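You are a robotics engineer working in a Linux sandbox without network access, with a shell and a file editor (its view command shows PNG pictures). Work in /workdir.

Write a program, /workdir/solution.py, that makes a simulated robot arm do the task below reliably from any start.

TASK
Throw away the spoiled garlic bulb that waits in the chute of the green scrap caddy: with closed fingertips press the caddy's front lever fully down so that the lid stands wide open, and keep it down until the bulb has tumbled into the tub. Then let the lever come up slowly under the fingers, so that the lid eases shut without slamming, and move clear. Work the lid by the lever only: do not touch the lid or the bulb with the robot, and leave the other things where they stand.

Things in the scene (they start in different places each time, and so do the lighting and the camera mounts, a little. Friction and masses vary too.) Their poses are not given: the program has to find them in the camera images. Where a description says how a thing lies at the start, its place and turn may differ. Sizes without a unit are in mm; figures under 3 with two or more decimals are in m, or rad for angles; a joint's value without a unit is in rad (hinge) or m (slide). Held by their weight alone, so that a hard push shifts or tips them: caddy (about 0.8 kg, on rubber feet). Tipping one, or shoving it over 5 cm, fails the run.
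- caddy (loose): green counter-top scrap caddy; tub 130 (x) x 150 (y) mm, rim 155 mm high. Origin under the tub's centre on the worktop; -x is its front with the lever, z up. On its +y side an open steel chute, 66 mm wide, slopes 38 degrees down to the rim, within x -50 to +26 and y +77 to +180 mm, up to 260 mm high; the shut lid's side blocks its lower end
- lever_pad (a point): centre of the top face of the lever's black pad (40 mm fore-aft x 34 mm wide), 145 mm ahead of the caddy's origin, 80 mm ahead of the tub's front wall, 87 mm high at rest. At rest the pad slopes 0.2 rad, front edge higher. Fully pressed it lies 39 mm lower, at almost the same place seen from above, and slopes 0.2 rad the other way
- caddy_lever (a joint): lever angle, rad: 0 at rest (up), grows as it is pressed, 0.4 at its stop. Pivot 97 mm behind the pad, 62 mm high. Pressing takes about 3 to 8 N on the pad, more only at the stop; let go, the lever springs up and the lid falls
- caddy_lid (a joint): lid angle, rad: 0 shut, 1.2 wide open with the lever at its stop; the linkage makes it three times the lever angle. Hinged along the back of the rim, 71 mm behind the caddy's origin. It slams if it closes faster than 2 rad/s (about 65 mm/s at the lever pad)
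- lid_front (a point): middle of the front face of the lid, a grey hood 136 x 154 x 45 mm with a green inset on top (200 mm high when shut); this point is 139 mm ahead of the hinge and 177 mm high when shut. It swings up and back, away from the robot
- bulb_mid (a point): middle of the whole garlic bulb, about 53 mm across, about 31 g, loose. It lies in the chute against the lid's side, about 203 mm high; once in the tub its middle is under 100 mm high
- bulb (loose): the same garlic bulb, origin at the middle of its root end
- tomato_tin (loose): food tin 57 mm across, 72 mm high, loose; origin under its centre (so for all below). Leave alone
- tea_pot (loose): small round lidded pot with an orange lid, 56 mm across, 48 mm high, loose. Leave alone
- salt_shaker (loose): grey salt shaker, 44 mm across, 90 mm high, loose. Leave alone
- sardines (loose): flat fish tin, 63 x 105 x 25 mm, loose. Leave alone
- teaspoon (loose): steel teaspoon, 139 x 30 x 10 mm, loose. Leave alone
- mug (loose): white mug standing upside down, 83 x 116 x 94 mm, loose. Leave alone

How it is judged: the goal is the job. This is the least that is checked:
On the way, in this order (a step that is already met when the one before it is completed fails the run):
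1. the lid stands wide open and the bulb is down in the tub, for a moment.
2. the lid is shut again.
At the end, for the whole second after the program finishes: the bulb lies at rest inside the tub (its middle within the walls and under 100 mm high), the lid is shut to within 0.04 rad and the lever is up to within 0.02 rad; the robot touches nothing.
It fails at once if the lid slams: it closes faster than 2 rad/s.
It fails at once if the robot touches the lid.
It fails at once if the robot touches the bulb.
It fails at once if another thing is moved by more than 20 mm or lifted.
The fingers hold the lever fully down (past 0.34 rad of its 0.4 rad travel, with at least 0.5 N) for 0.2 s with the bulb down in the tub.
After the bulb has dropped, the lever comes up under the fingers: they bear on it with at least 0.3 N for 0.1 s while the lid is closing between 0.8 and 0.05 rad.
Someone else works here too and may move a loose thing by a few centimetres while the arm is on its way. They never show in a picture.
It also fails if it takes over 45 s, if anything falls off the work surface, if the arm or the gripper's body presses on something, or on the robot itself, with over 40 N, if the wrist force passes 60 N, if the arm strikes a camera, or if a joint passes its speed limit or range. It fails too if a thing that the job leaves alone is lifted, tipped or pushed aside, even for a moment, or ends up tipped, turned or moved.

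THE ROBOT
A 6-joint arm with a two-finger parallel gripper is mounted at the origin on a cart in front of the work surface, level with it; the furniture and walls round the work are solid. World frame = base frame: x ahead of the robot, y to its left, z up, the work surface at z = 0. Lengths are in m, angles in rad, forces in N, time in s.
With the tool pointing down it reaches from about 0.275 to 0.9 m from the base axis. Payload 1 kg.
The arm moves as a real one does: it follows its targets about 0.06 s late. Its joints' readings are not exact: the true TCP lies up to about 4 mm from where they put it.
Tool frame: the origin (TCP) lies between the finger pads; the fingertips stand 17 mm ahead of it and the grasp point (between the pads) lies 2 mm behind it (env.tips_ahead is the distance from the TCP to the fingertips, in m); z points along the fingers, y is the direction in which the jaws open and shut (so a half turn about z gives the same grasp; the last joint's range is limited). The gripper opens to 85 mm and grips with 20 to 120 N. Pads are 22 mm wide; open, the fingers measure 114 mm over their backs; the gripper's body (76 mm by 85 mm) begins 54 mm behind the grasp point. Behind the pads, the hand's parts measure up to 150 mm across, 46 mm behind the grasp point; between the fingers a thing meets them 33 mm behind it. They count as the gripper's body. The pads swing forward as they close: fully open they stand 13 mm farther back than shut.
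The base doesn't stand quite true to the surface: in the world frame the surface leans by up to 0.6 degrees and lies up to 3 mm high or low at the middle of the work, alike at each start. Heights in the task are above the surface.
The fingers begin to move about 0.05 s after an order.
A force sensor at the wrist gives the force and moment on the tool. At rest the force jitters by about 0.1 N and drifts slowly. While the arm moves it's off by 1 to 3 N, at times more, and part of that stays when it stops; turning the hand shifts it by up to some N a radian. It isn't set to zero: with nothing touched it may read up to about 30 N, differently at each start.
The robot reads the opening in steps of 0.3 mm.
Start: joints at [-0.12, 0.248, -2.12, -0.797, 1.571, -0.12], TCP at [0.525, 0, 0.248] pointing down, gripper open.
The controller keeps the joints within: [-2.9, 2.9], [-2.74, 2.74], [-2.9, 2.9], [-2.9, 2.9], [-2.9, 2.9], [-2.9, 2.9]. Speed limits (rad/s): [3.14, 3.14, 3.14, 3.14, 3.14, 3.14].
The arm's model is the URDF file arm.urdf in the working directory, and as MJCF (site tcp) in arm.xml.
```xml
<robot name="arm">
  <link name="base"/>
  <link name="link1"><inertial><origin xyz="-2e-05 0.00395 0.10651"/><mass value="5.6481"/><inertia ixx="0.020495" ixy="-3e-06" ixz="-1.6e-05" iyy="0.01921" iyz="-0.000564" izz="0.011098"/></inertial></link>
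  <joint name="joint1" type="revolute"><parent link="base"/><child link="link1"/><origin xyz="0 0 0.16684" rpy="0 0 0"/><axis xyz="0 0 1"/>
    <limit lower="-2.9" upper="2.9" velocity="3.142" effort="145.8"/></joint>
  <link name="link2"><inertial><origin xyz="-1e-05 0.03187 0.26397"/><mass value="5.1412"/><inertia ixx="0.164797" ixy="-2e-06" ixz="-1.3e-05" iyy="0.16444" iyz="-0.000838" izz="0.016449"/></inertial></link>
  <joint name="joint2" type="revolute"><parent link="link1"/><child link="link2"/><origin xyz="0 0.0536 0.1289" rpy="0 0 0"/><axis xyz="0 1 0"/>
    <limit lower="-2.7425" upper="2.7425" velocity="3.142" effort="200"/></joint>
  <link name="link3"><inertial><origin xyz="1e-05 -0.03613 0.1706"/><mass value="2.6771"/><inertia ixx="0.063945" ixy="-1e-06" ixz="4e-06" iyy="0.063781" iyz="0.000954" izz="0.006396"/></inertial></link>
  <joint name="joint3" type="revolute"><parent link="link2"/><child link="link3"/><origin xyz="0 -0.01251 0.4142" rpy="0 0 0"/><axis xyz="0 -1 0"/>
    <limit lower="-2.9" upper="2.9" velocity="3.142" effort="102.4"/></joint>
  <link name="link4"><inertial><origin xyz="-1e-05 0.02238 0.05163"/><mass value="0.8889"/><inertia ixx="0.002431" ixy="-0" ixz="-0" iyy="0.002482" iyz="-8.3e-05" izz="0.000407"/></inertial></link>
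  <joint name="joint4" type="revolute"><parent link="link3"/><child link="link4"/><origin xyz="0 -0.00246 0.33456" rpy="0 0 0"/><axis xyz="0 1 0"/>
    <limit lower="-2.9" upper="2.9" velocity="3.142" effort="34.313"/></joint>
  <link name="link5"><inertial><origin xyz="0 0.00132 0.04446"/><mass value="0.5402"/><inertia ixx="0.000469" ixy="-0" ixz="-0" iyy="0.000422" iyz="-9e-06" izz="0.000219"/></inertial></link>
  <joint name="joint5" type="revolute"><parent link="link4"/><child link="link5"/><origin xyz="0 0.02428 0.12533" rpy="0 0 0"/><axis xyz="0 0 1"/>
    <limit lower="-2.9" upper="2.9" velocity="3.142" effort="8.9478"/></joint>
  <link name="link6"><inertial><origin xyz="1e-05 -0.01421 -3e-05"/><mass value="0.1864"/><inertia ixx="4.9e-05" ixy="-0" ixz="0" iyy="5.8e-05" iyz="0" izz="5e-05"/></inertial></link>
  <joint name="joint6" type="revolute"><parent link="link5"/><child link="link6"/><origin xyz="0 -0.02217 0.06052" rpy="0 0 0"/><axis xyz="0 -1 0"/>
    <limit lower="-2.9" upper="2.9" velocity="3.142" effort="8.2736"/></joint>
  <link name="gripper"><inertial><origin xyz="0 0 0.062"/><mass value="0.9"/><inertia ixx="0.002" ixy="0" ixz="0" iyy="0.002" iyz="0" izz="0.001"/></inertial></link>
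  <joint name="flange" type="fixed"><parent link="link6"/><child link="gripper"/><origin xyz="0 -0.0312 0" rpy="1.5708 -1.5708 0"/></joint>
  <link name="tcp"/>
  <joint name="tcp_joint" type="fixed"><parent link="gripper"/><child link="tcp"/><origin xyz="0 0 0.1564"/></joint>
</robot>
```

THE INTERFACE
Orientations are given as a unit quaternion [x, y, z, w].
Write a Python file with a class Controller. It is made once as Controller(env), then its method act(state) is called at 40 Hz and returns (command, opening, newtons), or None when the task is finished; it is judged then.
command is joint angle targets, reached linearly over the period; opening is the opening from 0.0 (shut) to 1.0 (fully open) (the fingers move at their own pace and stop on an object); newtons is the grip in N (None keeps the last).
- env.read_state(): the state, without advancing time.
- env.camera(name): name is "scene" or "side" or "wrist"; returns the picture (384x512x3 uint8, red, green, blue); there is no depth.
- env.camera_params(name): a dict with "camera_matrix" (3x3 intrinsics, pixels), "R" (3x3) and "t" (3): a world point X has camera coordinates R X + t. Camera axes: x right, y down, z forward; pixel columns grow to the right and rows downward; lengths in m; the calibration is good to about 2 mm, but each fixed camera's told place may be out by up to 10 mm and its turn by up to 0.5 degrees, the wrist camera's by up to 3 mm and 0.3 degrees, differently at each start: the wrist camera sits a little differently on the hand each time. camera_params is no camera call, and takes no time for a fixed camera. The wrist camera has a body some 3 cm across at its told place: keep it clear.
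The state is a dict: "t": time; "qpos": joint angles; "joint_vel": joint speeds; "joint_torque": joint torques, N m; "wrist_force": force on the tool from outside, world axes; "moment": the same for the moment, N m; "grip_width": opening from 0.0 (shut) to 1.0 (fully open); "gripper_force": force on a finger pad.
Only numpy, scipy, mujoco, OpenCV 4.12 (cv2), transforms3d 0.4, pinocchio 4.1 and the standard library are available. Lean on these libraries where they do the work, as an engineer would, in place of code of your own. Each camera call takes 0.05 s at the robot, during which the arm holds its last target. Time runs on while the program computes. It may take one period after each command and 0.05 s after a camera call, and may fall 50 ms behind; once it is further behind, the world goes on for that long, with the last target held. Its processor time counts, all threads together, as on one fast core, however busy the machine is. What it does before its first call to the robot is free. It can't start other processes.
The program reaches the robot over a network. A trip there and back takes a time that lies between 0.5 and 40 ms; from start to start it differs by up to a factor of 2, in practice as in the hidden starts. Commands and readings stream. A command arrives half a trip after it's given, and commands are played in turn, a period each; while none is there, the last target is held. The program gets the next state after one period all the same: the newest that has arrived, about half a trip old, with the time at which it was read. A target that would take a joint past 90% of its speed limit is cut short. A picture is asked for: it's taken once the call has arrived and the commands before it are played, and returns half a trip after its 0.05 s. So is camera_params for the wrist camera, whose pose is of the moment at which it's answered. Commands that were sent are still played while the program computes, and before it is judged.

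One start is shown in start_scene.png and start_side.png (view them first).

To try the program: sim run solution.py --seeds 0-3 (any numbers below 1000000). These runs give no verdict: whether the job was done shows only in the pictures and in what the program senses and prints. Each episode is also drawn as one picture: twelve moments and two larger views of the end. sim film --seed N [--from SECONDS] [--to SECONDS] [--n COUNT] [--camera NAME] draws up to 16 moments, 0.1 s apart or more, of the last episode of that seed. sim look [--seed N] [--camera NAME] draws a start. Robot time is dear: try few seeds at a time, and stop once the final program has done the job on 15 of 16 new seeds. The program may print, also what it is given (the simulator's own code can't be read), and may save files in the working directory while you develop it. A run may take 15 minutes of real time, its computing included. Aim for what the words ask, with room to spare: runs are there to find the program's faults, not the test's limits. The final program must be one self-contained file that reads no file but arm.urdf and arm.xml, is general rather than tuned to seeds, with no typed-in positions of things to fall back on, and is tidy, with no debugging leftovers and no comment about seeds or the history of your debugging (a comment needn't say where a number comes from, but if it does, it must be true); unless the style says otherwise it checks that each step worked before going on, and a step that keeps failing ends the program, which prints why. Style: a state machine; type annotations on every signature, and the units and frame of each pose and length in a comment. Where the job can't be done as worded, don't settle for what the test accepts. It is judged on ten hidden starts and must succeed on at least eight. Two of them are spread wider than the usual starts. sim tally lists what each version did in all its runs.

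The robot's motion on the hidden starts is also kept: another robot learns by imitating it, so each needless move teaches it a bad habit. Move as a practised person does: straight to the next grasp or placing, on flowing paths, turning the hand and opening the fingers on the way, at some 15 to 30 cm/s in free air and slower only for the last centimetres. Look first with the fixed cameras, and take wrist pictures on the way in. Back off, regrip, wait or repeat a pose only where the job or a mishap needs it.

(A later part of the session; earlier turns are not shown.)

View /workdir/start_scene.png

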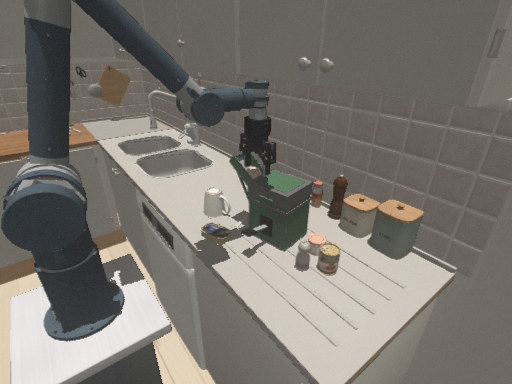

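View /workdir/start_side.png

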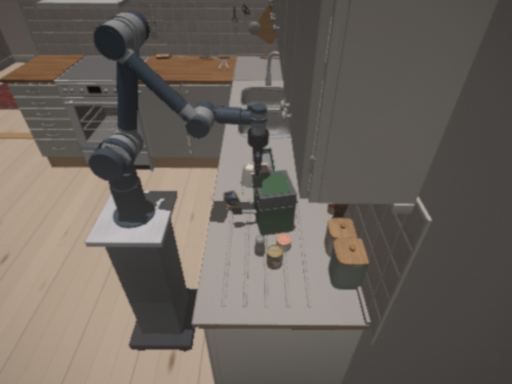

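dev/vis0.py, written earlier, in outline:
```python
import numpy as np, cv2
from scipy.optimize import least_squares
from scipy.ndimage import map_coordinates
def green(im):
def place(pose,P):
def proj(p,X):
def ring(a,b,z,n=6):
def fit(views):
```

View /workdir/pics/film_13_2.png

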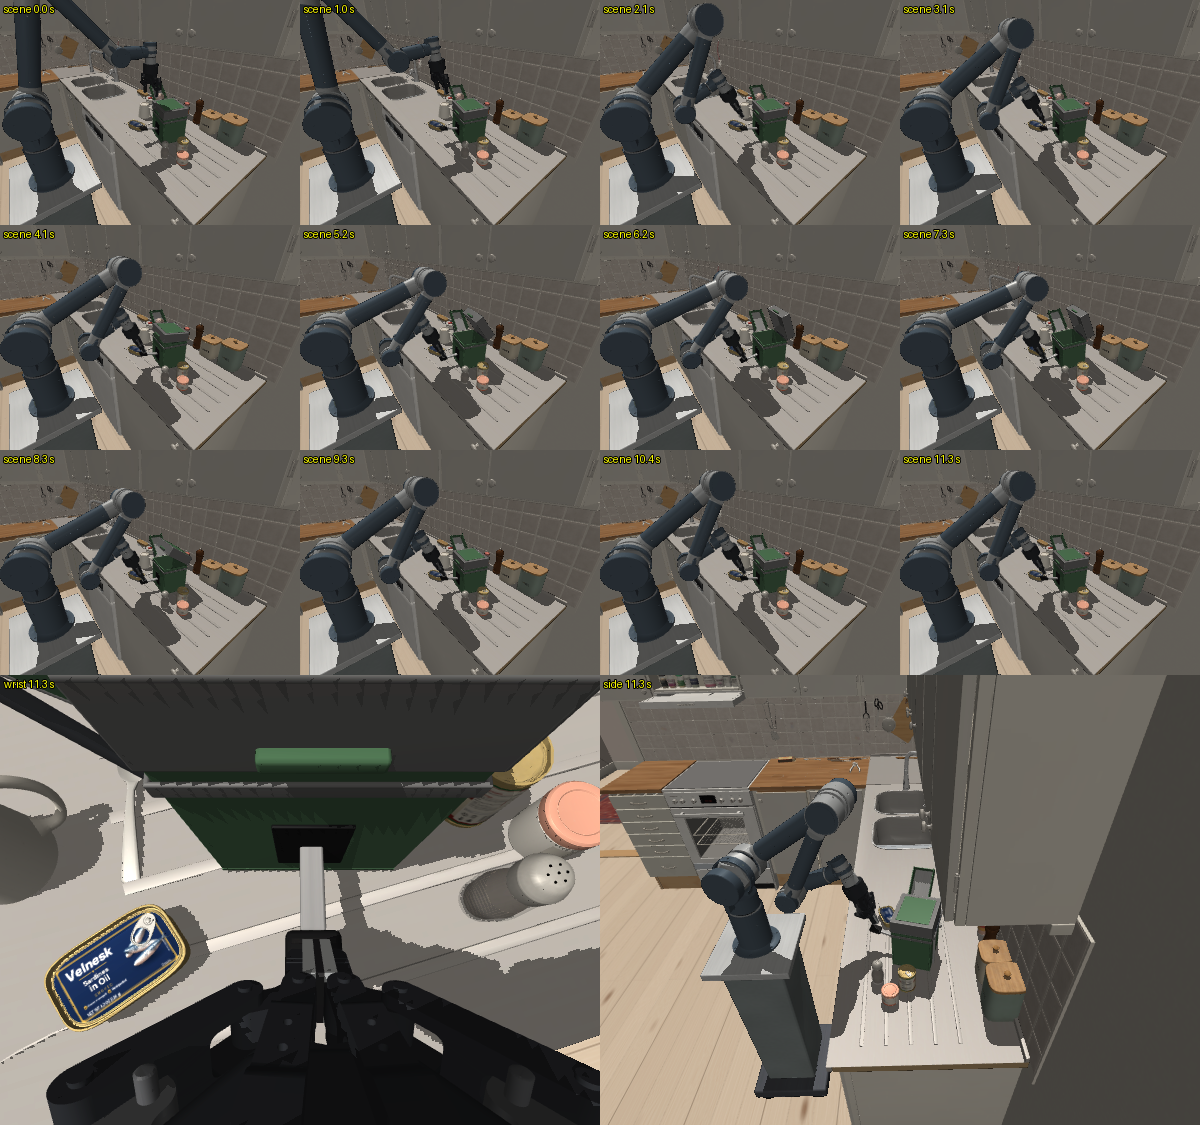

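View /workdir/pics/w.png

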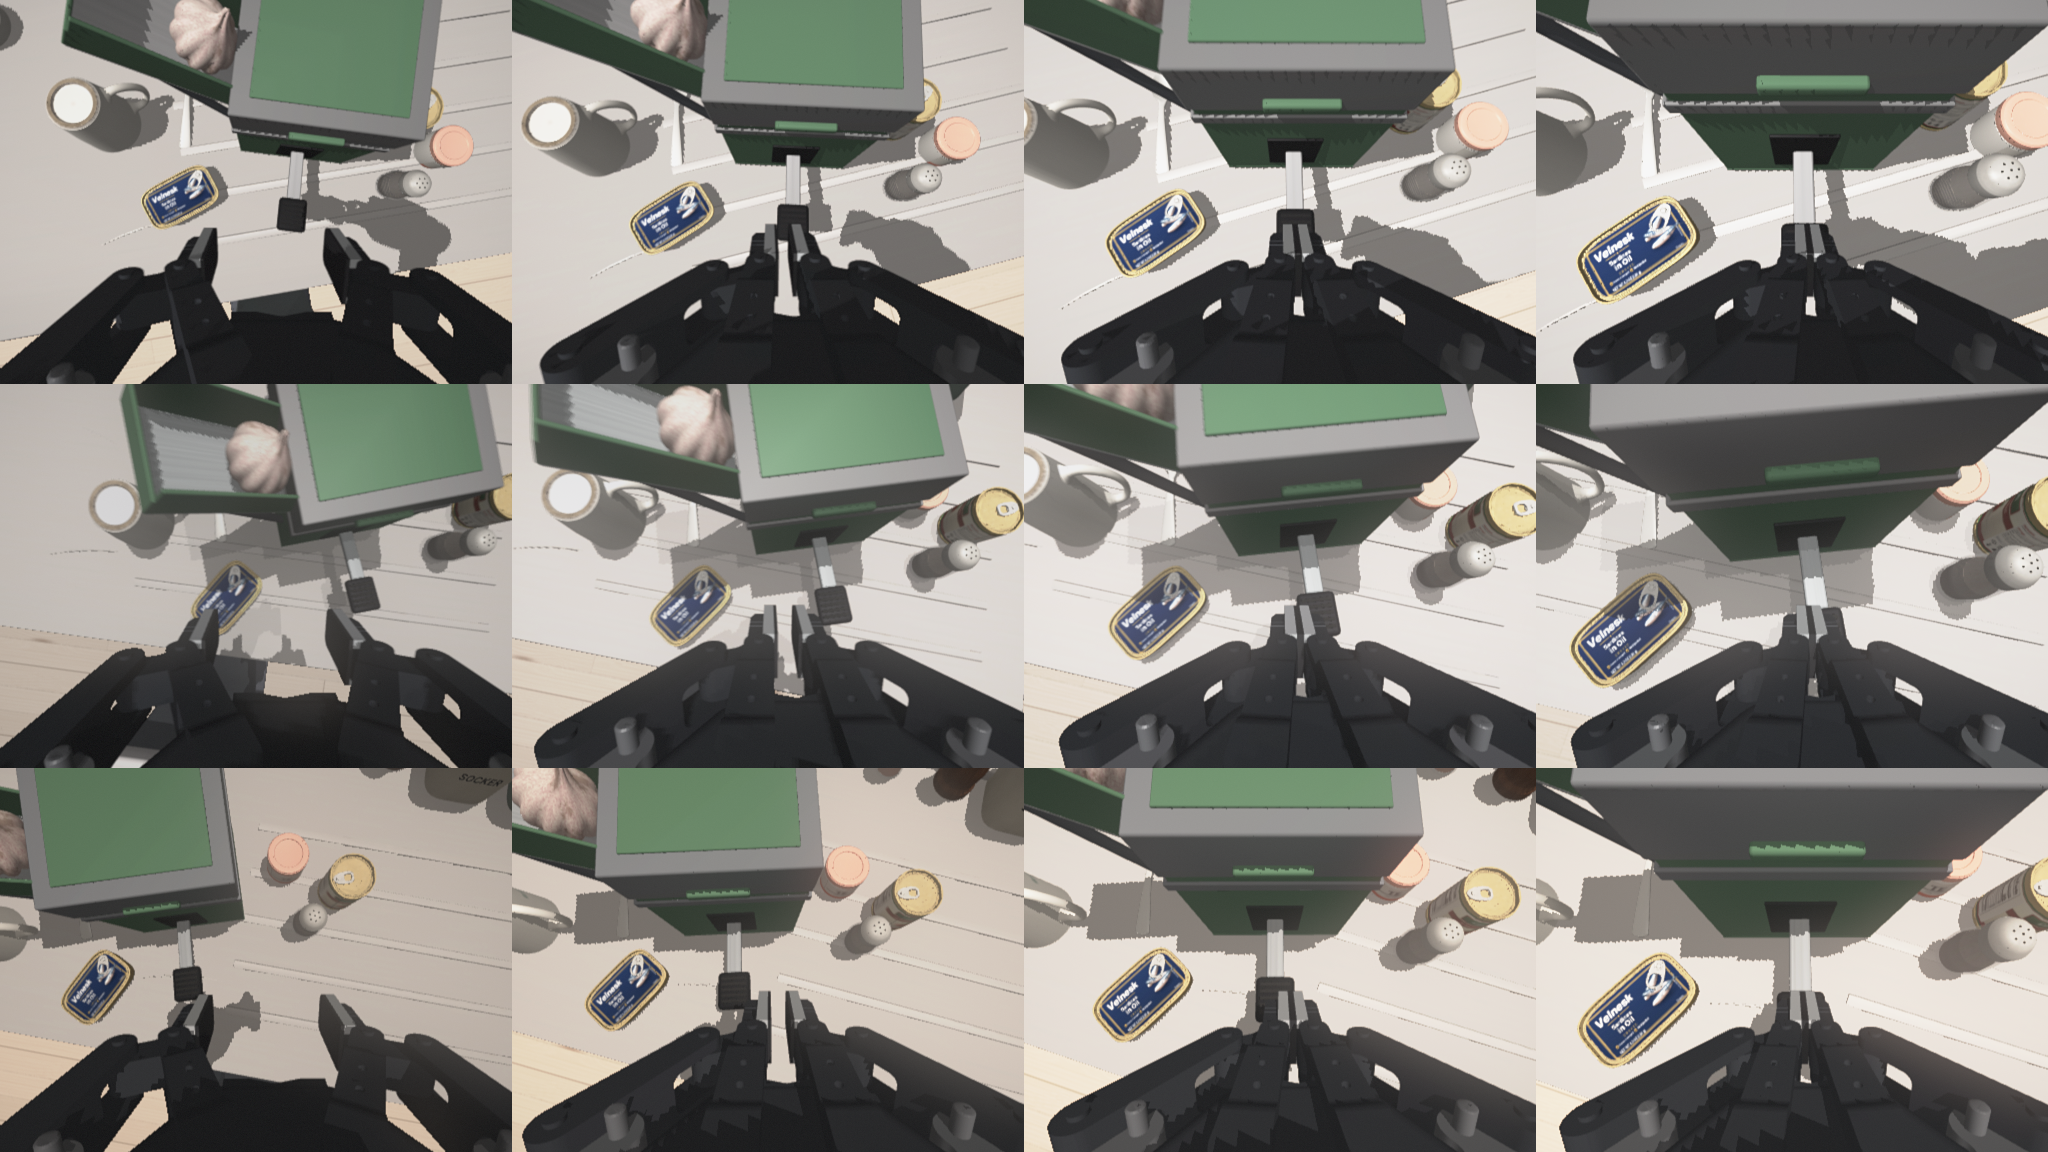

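```bash
cd /workdir; cat > dev/t2.py <<'E'
import sys,pickle,glob; sys.path.insert(0,'dev'); from vis0 import *
import mujoco
np.set_printoptions(precision=4,suppress=True,linewidth=170)
m=mujoco.MjModel.from_xml_path('arm.xml');D=mujoco.MjData(m)
def T(q):
    D.qpos[:]=q;mujoco.mj_kinematics(m,D);A=np.eye(4);A[:3,:3]=D.site_xmat[0].reshape(3,3);A[:3,3]=D.site_xpos[0];return A
def E(p): A=np.eye(4);A[:3,:3]=p['R'];A[:3,3]=p['t'];return A
rows=[];S=[]
for f in sorted(glob.glob('data/e1_*.pkl')):
    x,log,pics=pickle.load(open(f,'rb')); print(f,x)
    W=[p for p in pics if p['c']=='wrist']
    H=E(W[0]['p'])@T(W[0]['e']['qpos'])
    print('mount chk',np.abs(E(W[5]['p'])@T(W[5]['e']['qpos'])-H).max())
    V=np.array([l[0]['joint_vel'] for l in log]); print('vmax',np.abs(V).max(0),np.abs(V).argmax(0)); Q=np.array([l[0]['qpos'] for l in log]); print(Q.min(0),Q.max(0))
    def P(q): A=H@np.linalg.inv(T(q)); return dict(R=A[:3,:3],t=A[:3,3],camera_matrix=W[0]['p']['camera_matrix'])
    for w in W[:3]:
        print('%.2f'%w['a']['t'],*[(fit([(w['im'],p)])-x)*1000 for p in(P(w['a']['qpos']),P(w['b']['qpos']),w['p'])])
    sc=[p for p in pics if p['c']=='scene']
    print('scene',fit([(sc[0]['im'],sc[0]['p'])]),fit([(sc[1]['im'],sc[1]['p'])]),fit([(sc[-1]['im'],sc[-1]['p'])]))
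    sd=[p for p in pics if p['c']=='side']
    S.append(np.hstack([cv2.resize(p['im'][110:270,180:340],None,fx=3,fy=3,interpolation=cv2.INTER_CUBIC) for p in(sc[1],sc[2],sd[1],sd[2])]))
    # rectify the front wall from the hover picture
    w=W[5]; xx=fit([(W[2]['im'],P(W[2]['b']['qpos']))])
    yy,zz=np.meshgrid(np.arange(100,-100,-.4)/1000,np.arange(210,-20,-.4)/1000)
    uv=proj(w['p'],place(xx,np.c_[np.full(yy.size,-.065),yy.ravel(),zz.ravel()])).reshape(*yy.shape,2).astype(np.float32)
    r=cv2.remap(w['im'],uv,None,cv2.INTER_LINEAR); r=(255*(r/255)**.6).astype(np.uint8)
    for z in range(0,201,25): cv2.line(r,(0,int((210-z)/.4)),(30,int((210-z)/.4)),(255,0,0))
    for y in (-75,0,75): cv2.line(r,(int((100-y)/.4),540),(int((100-y)/.4),575),(255,0,0))
    rows.append(r)
cv2.imwrite('pics/w.png',np.hstack(rows)[...,::-1]);cv2.imwrite('pics/s.png',np.vstack(S)[...,::-1])
E
python dev/t2.py
```

View /workdir/pics/w.png

View /workdir/pics/s.png

```text
data/e1_0.581_-0.080.pkl [ 0.5806 -0.08   -0.2975]
mount chk 1.196042495604728e-05
vmax [0.1435 1.8335 0.77   2.5996 0.1205 0.2399] [ 50  50  41  45 308  24]
[-0.2094  0.0832 -2.7371 -2.6943  1.5231 -0.1201] [-0.117   1.2399 -2.1268 -0.7902  1.571   0.1001]
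0.13 [-0.0127 -0.1453 -0.1127] [-0.0265 -0.1322 -0.1532] [-0.0284 -0.1195 -0.0911]
1.22 [-0.2052  1.1285  1.4195] [323.7231 -59.9248 276.5589] [522.5621 -79.9244 839.9887]
1.56 [  52.6746  489.0808 2155.0171] [-58.8543   7.6983  70.7103] [-49.4466  19.2118 254.6198]
scene [ 0.5739 -0.0764 -0.2882] [ 0.574  -0.0762 -0.2877] [ 0.5789 -0.0773 -0.3025]
data/e1_0.582_-0.166.pkl [ 0.5818 -0.1655  0.2108]
mount chk 4.542098758572485e-05
vmax [0.8362 1.2716 0.6637 1.5198 0.5707 0.9824] [35 50 23 45 37 35]
[-0.7135  0.0242 -2.6336 -2.2539  1.5698 -0.8724] [-0.12    1.0394 -2.1267 -0.791   1.9267 -0.1201]
0.12 [-31.8298  75.2628 414.2243] [-30.7299  72.3182 401.7539] [-30.7259  72.3388 401.0427]
1.23 [  94.2303   52.8047 1251.4054] [ 485.3976   77.5645 1728.883 ] [ 481.4298   59.5541 1905.3716]
1.55 [-33.5477  -7.6453 111.1816] [ 178.3535  434.877  2175.4166] [ 180.8907  431.0045 2232.9268]
scene [ 0.5801 -0.1568  0.2399] [ 0.5777 -0.1546  0.3336] [ 0.5798 -0.1522  0.312 ]
data/e1_0.590_0.185.pkl [0.5903 0.1846 0.3045]
mount chk 8.424341440460559e-05
vmax [0.3632 1.5509 0.7309 2.3609 0.1829 0.2255] [42 50 32 45 48 53]
[-0.1249  0.1231 -2.6617 -2.5537  1.5707 -0.2213] [ 0.1382  1.1709 -2.1268 -0.7902  1.6699 -0.1201]
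0.12 [ 16.0442 -51.3472   4.7107] [ 16.0372 -51.4124   4.5839] [ 16.1199 -51.1684   2.5883]
1.22 [ -20.2509   -1.596  -320.3937] [ -30.2776    4.225  -294.0042] [-427.375   -89.0545 3730.8733]
1.54 [   4.9616   11.6331 1569.1304] [  95.9993  523.5266 1146.7053] [ 132.4756 -509.4929 -396.8072]
scene [0.5922 0.1873 0.4792] [0.5933 0.1866 0.3264] [0.5973 0.1878 0.2927]
```

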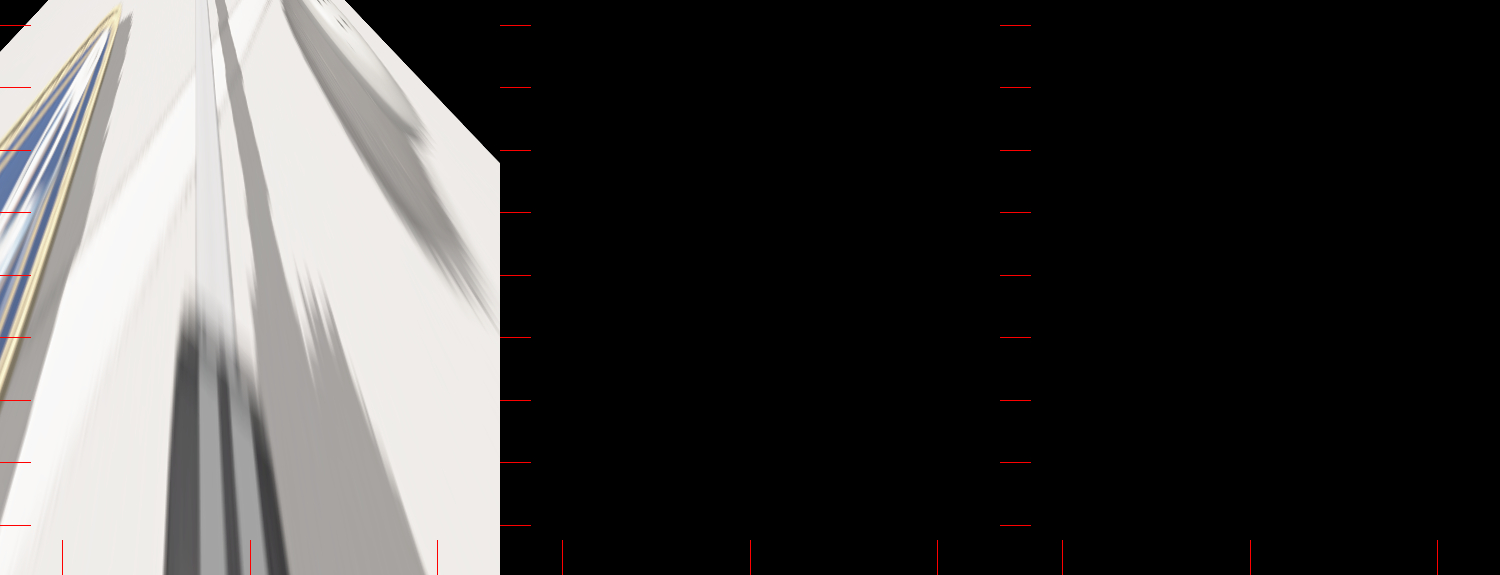

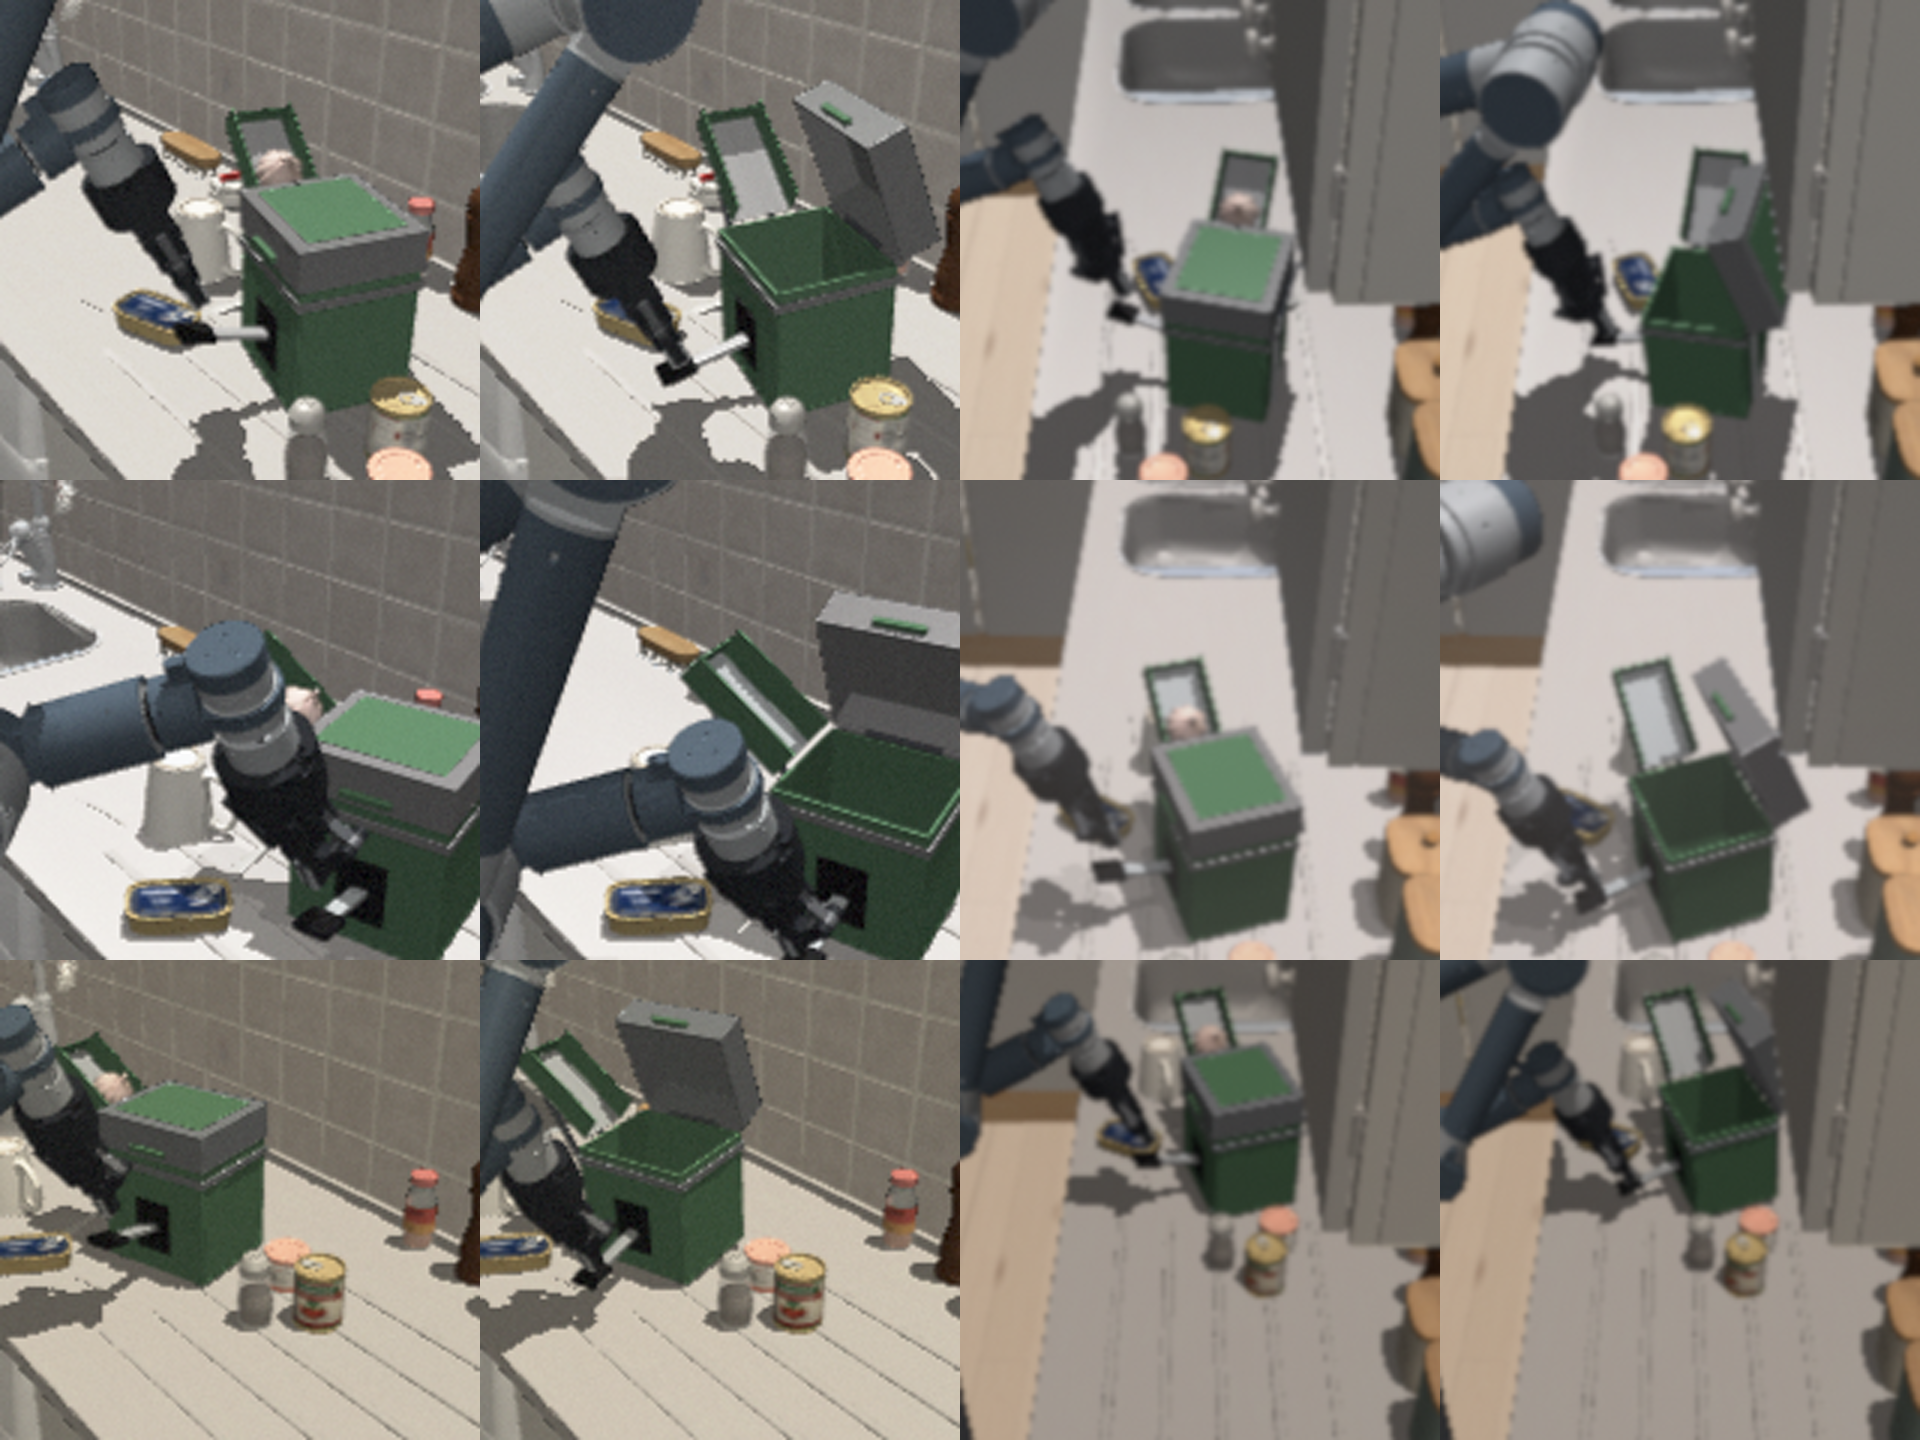

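```bash
cd /workdir; python - <<'E'
import pickle,numpy as np
np.set_printoptions(precision=3,suppress=True,linewidth=170)
x,log,pics=pickle.load(open('data/e1_0.582_-0.166.pkl','rb'))
c,s=np.cos(x[2]),np.sin(x[2]);R=np.array([[c,s,0],[-s,c,0],[0,0,1]])
for st,cm,p,t in log[:32]: print('%.2f'%st['t'],R@(p-np.r_[x[:2],0]),st['wrist_force']-log[0][0]['wrist_force'],round(st['grip_width'],3))
E
sim film --seed 9 --from 0.3 --to 1.2 --n 9 --camera wrist
```

```text
0.00 [-0.036  0.178  0.228] [0. 0. 0.] 0.998
0.38 [-0.036  0.178  0.228] [ 0.024 -0.26   0.028] 0.998
0.40 [-0.036  0.178  0.228] [ 0.331 -0.125  0.25 ] 0.998
0.42 [-0.036  0.178  0.227] [ 0.999 -0.463  0.545] 0.998
0.45 [-0.037  0.178  0.227] [ 2.042 -0.391  1.615] 0.998
0.47 [-0.039  0.178  0.227] [ 1.473 -1.107  1.127] 0.998
0.50 [-0.04   0.178  0.227] [ 2.081 -1.604 -0.034] 0.998
0.53 [-0.042  0.179  0.228] [ 2.375 -1.387 -1.604] 0.998
0.55 [-0.045  0.179  0.228] [ 2.213  0.309 -0.788] 0.998
0.57 [-0.047  0.179  0.229] [ 0.928  0.199 -0.258] 0.998
0.60 [-0.05   0.179  0.231] [1.153 0.947 0.145] 0.998
0.62 [-0.053  0.178  0.232] [0.45  0.947 1.013] 0.998
0.65 [-0.056  0.178  0.234] [1.139 0.95  1.793] 0.998
0.68 [-0.059  0.177  0.236] [0.223 0.664 1.892] 0.998
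0.70 [-0.063  0.177  0.237] [0.165 0.785 1.253] 0.998
0.72 [-0.067  0.176  0.239] [-0.321  0.595 -0.653] 0.998
0.75 [-0.072  0.175  0.241] [0.17  0.177 0.591] 0.998
0.78 [-0.076  0.173  0.242] [-0.788  0.595 -0.149] 0.998
0.80 [-0.08   0.172  0.244] [-0.85   1.263  0.051] 0.998
0.82 [-0.085  0.17   0.245] [0.498 1.083 0.713] 0.998
0.85 [-0.089  0.168  0.247] [0.78  1.314 0.85 ] 0.998
0.88 [-0.094  0.165  0.248] [0.565 1.634 0.758] 0.998
0.90 [-0.098  0.163  0.249] [0.361 0.515 1.593] 0.998
0.93 [-0.103  0.16   0.25 ] [ 0.608  1.416 -0.257] 0.998
0.95 [-0.107  0.157  0.25 ] [0.566 0.828 0.449] 0.998
0.97 [-0.112  0.153  0.251] [1.369 0.373 1.524] 0.998
1.00 [-0.116  0.149  0.251] [ 0.325  0.24  -0.935] 0.998
1.02 [-0.12   0.145  0.251] [-0.083  0.857  0.443] 0.998
1.05 [-0.124  0.141  0.25 ] [-0.554  0.247  0.906] 0.982
1.07 [-0.128  0.136  0.25 ] [-1.768  0.021  0.961] 0.946
1.10 [-0.132  0.131  0.249] [-1.033 -0.257  1.189] 0.91
1.12 [-0.136  0.127  0.248] [0.568 0.085 0.02 ] 0.87
picture: /workdir/pics/part_0_9.png
```

View /workdir/pics/part_0_9.png

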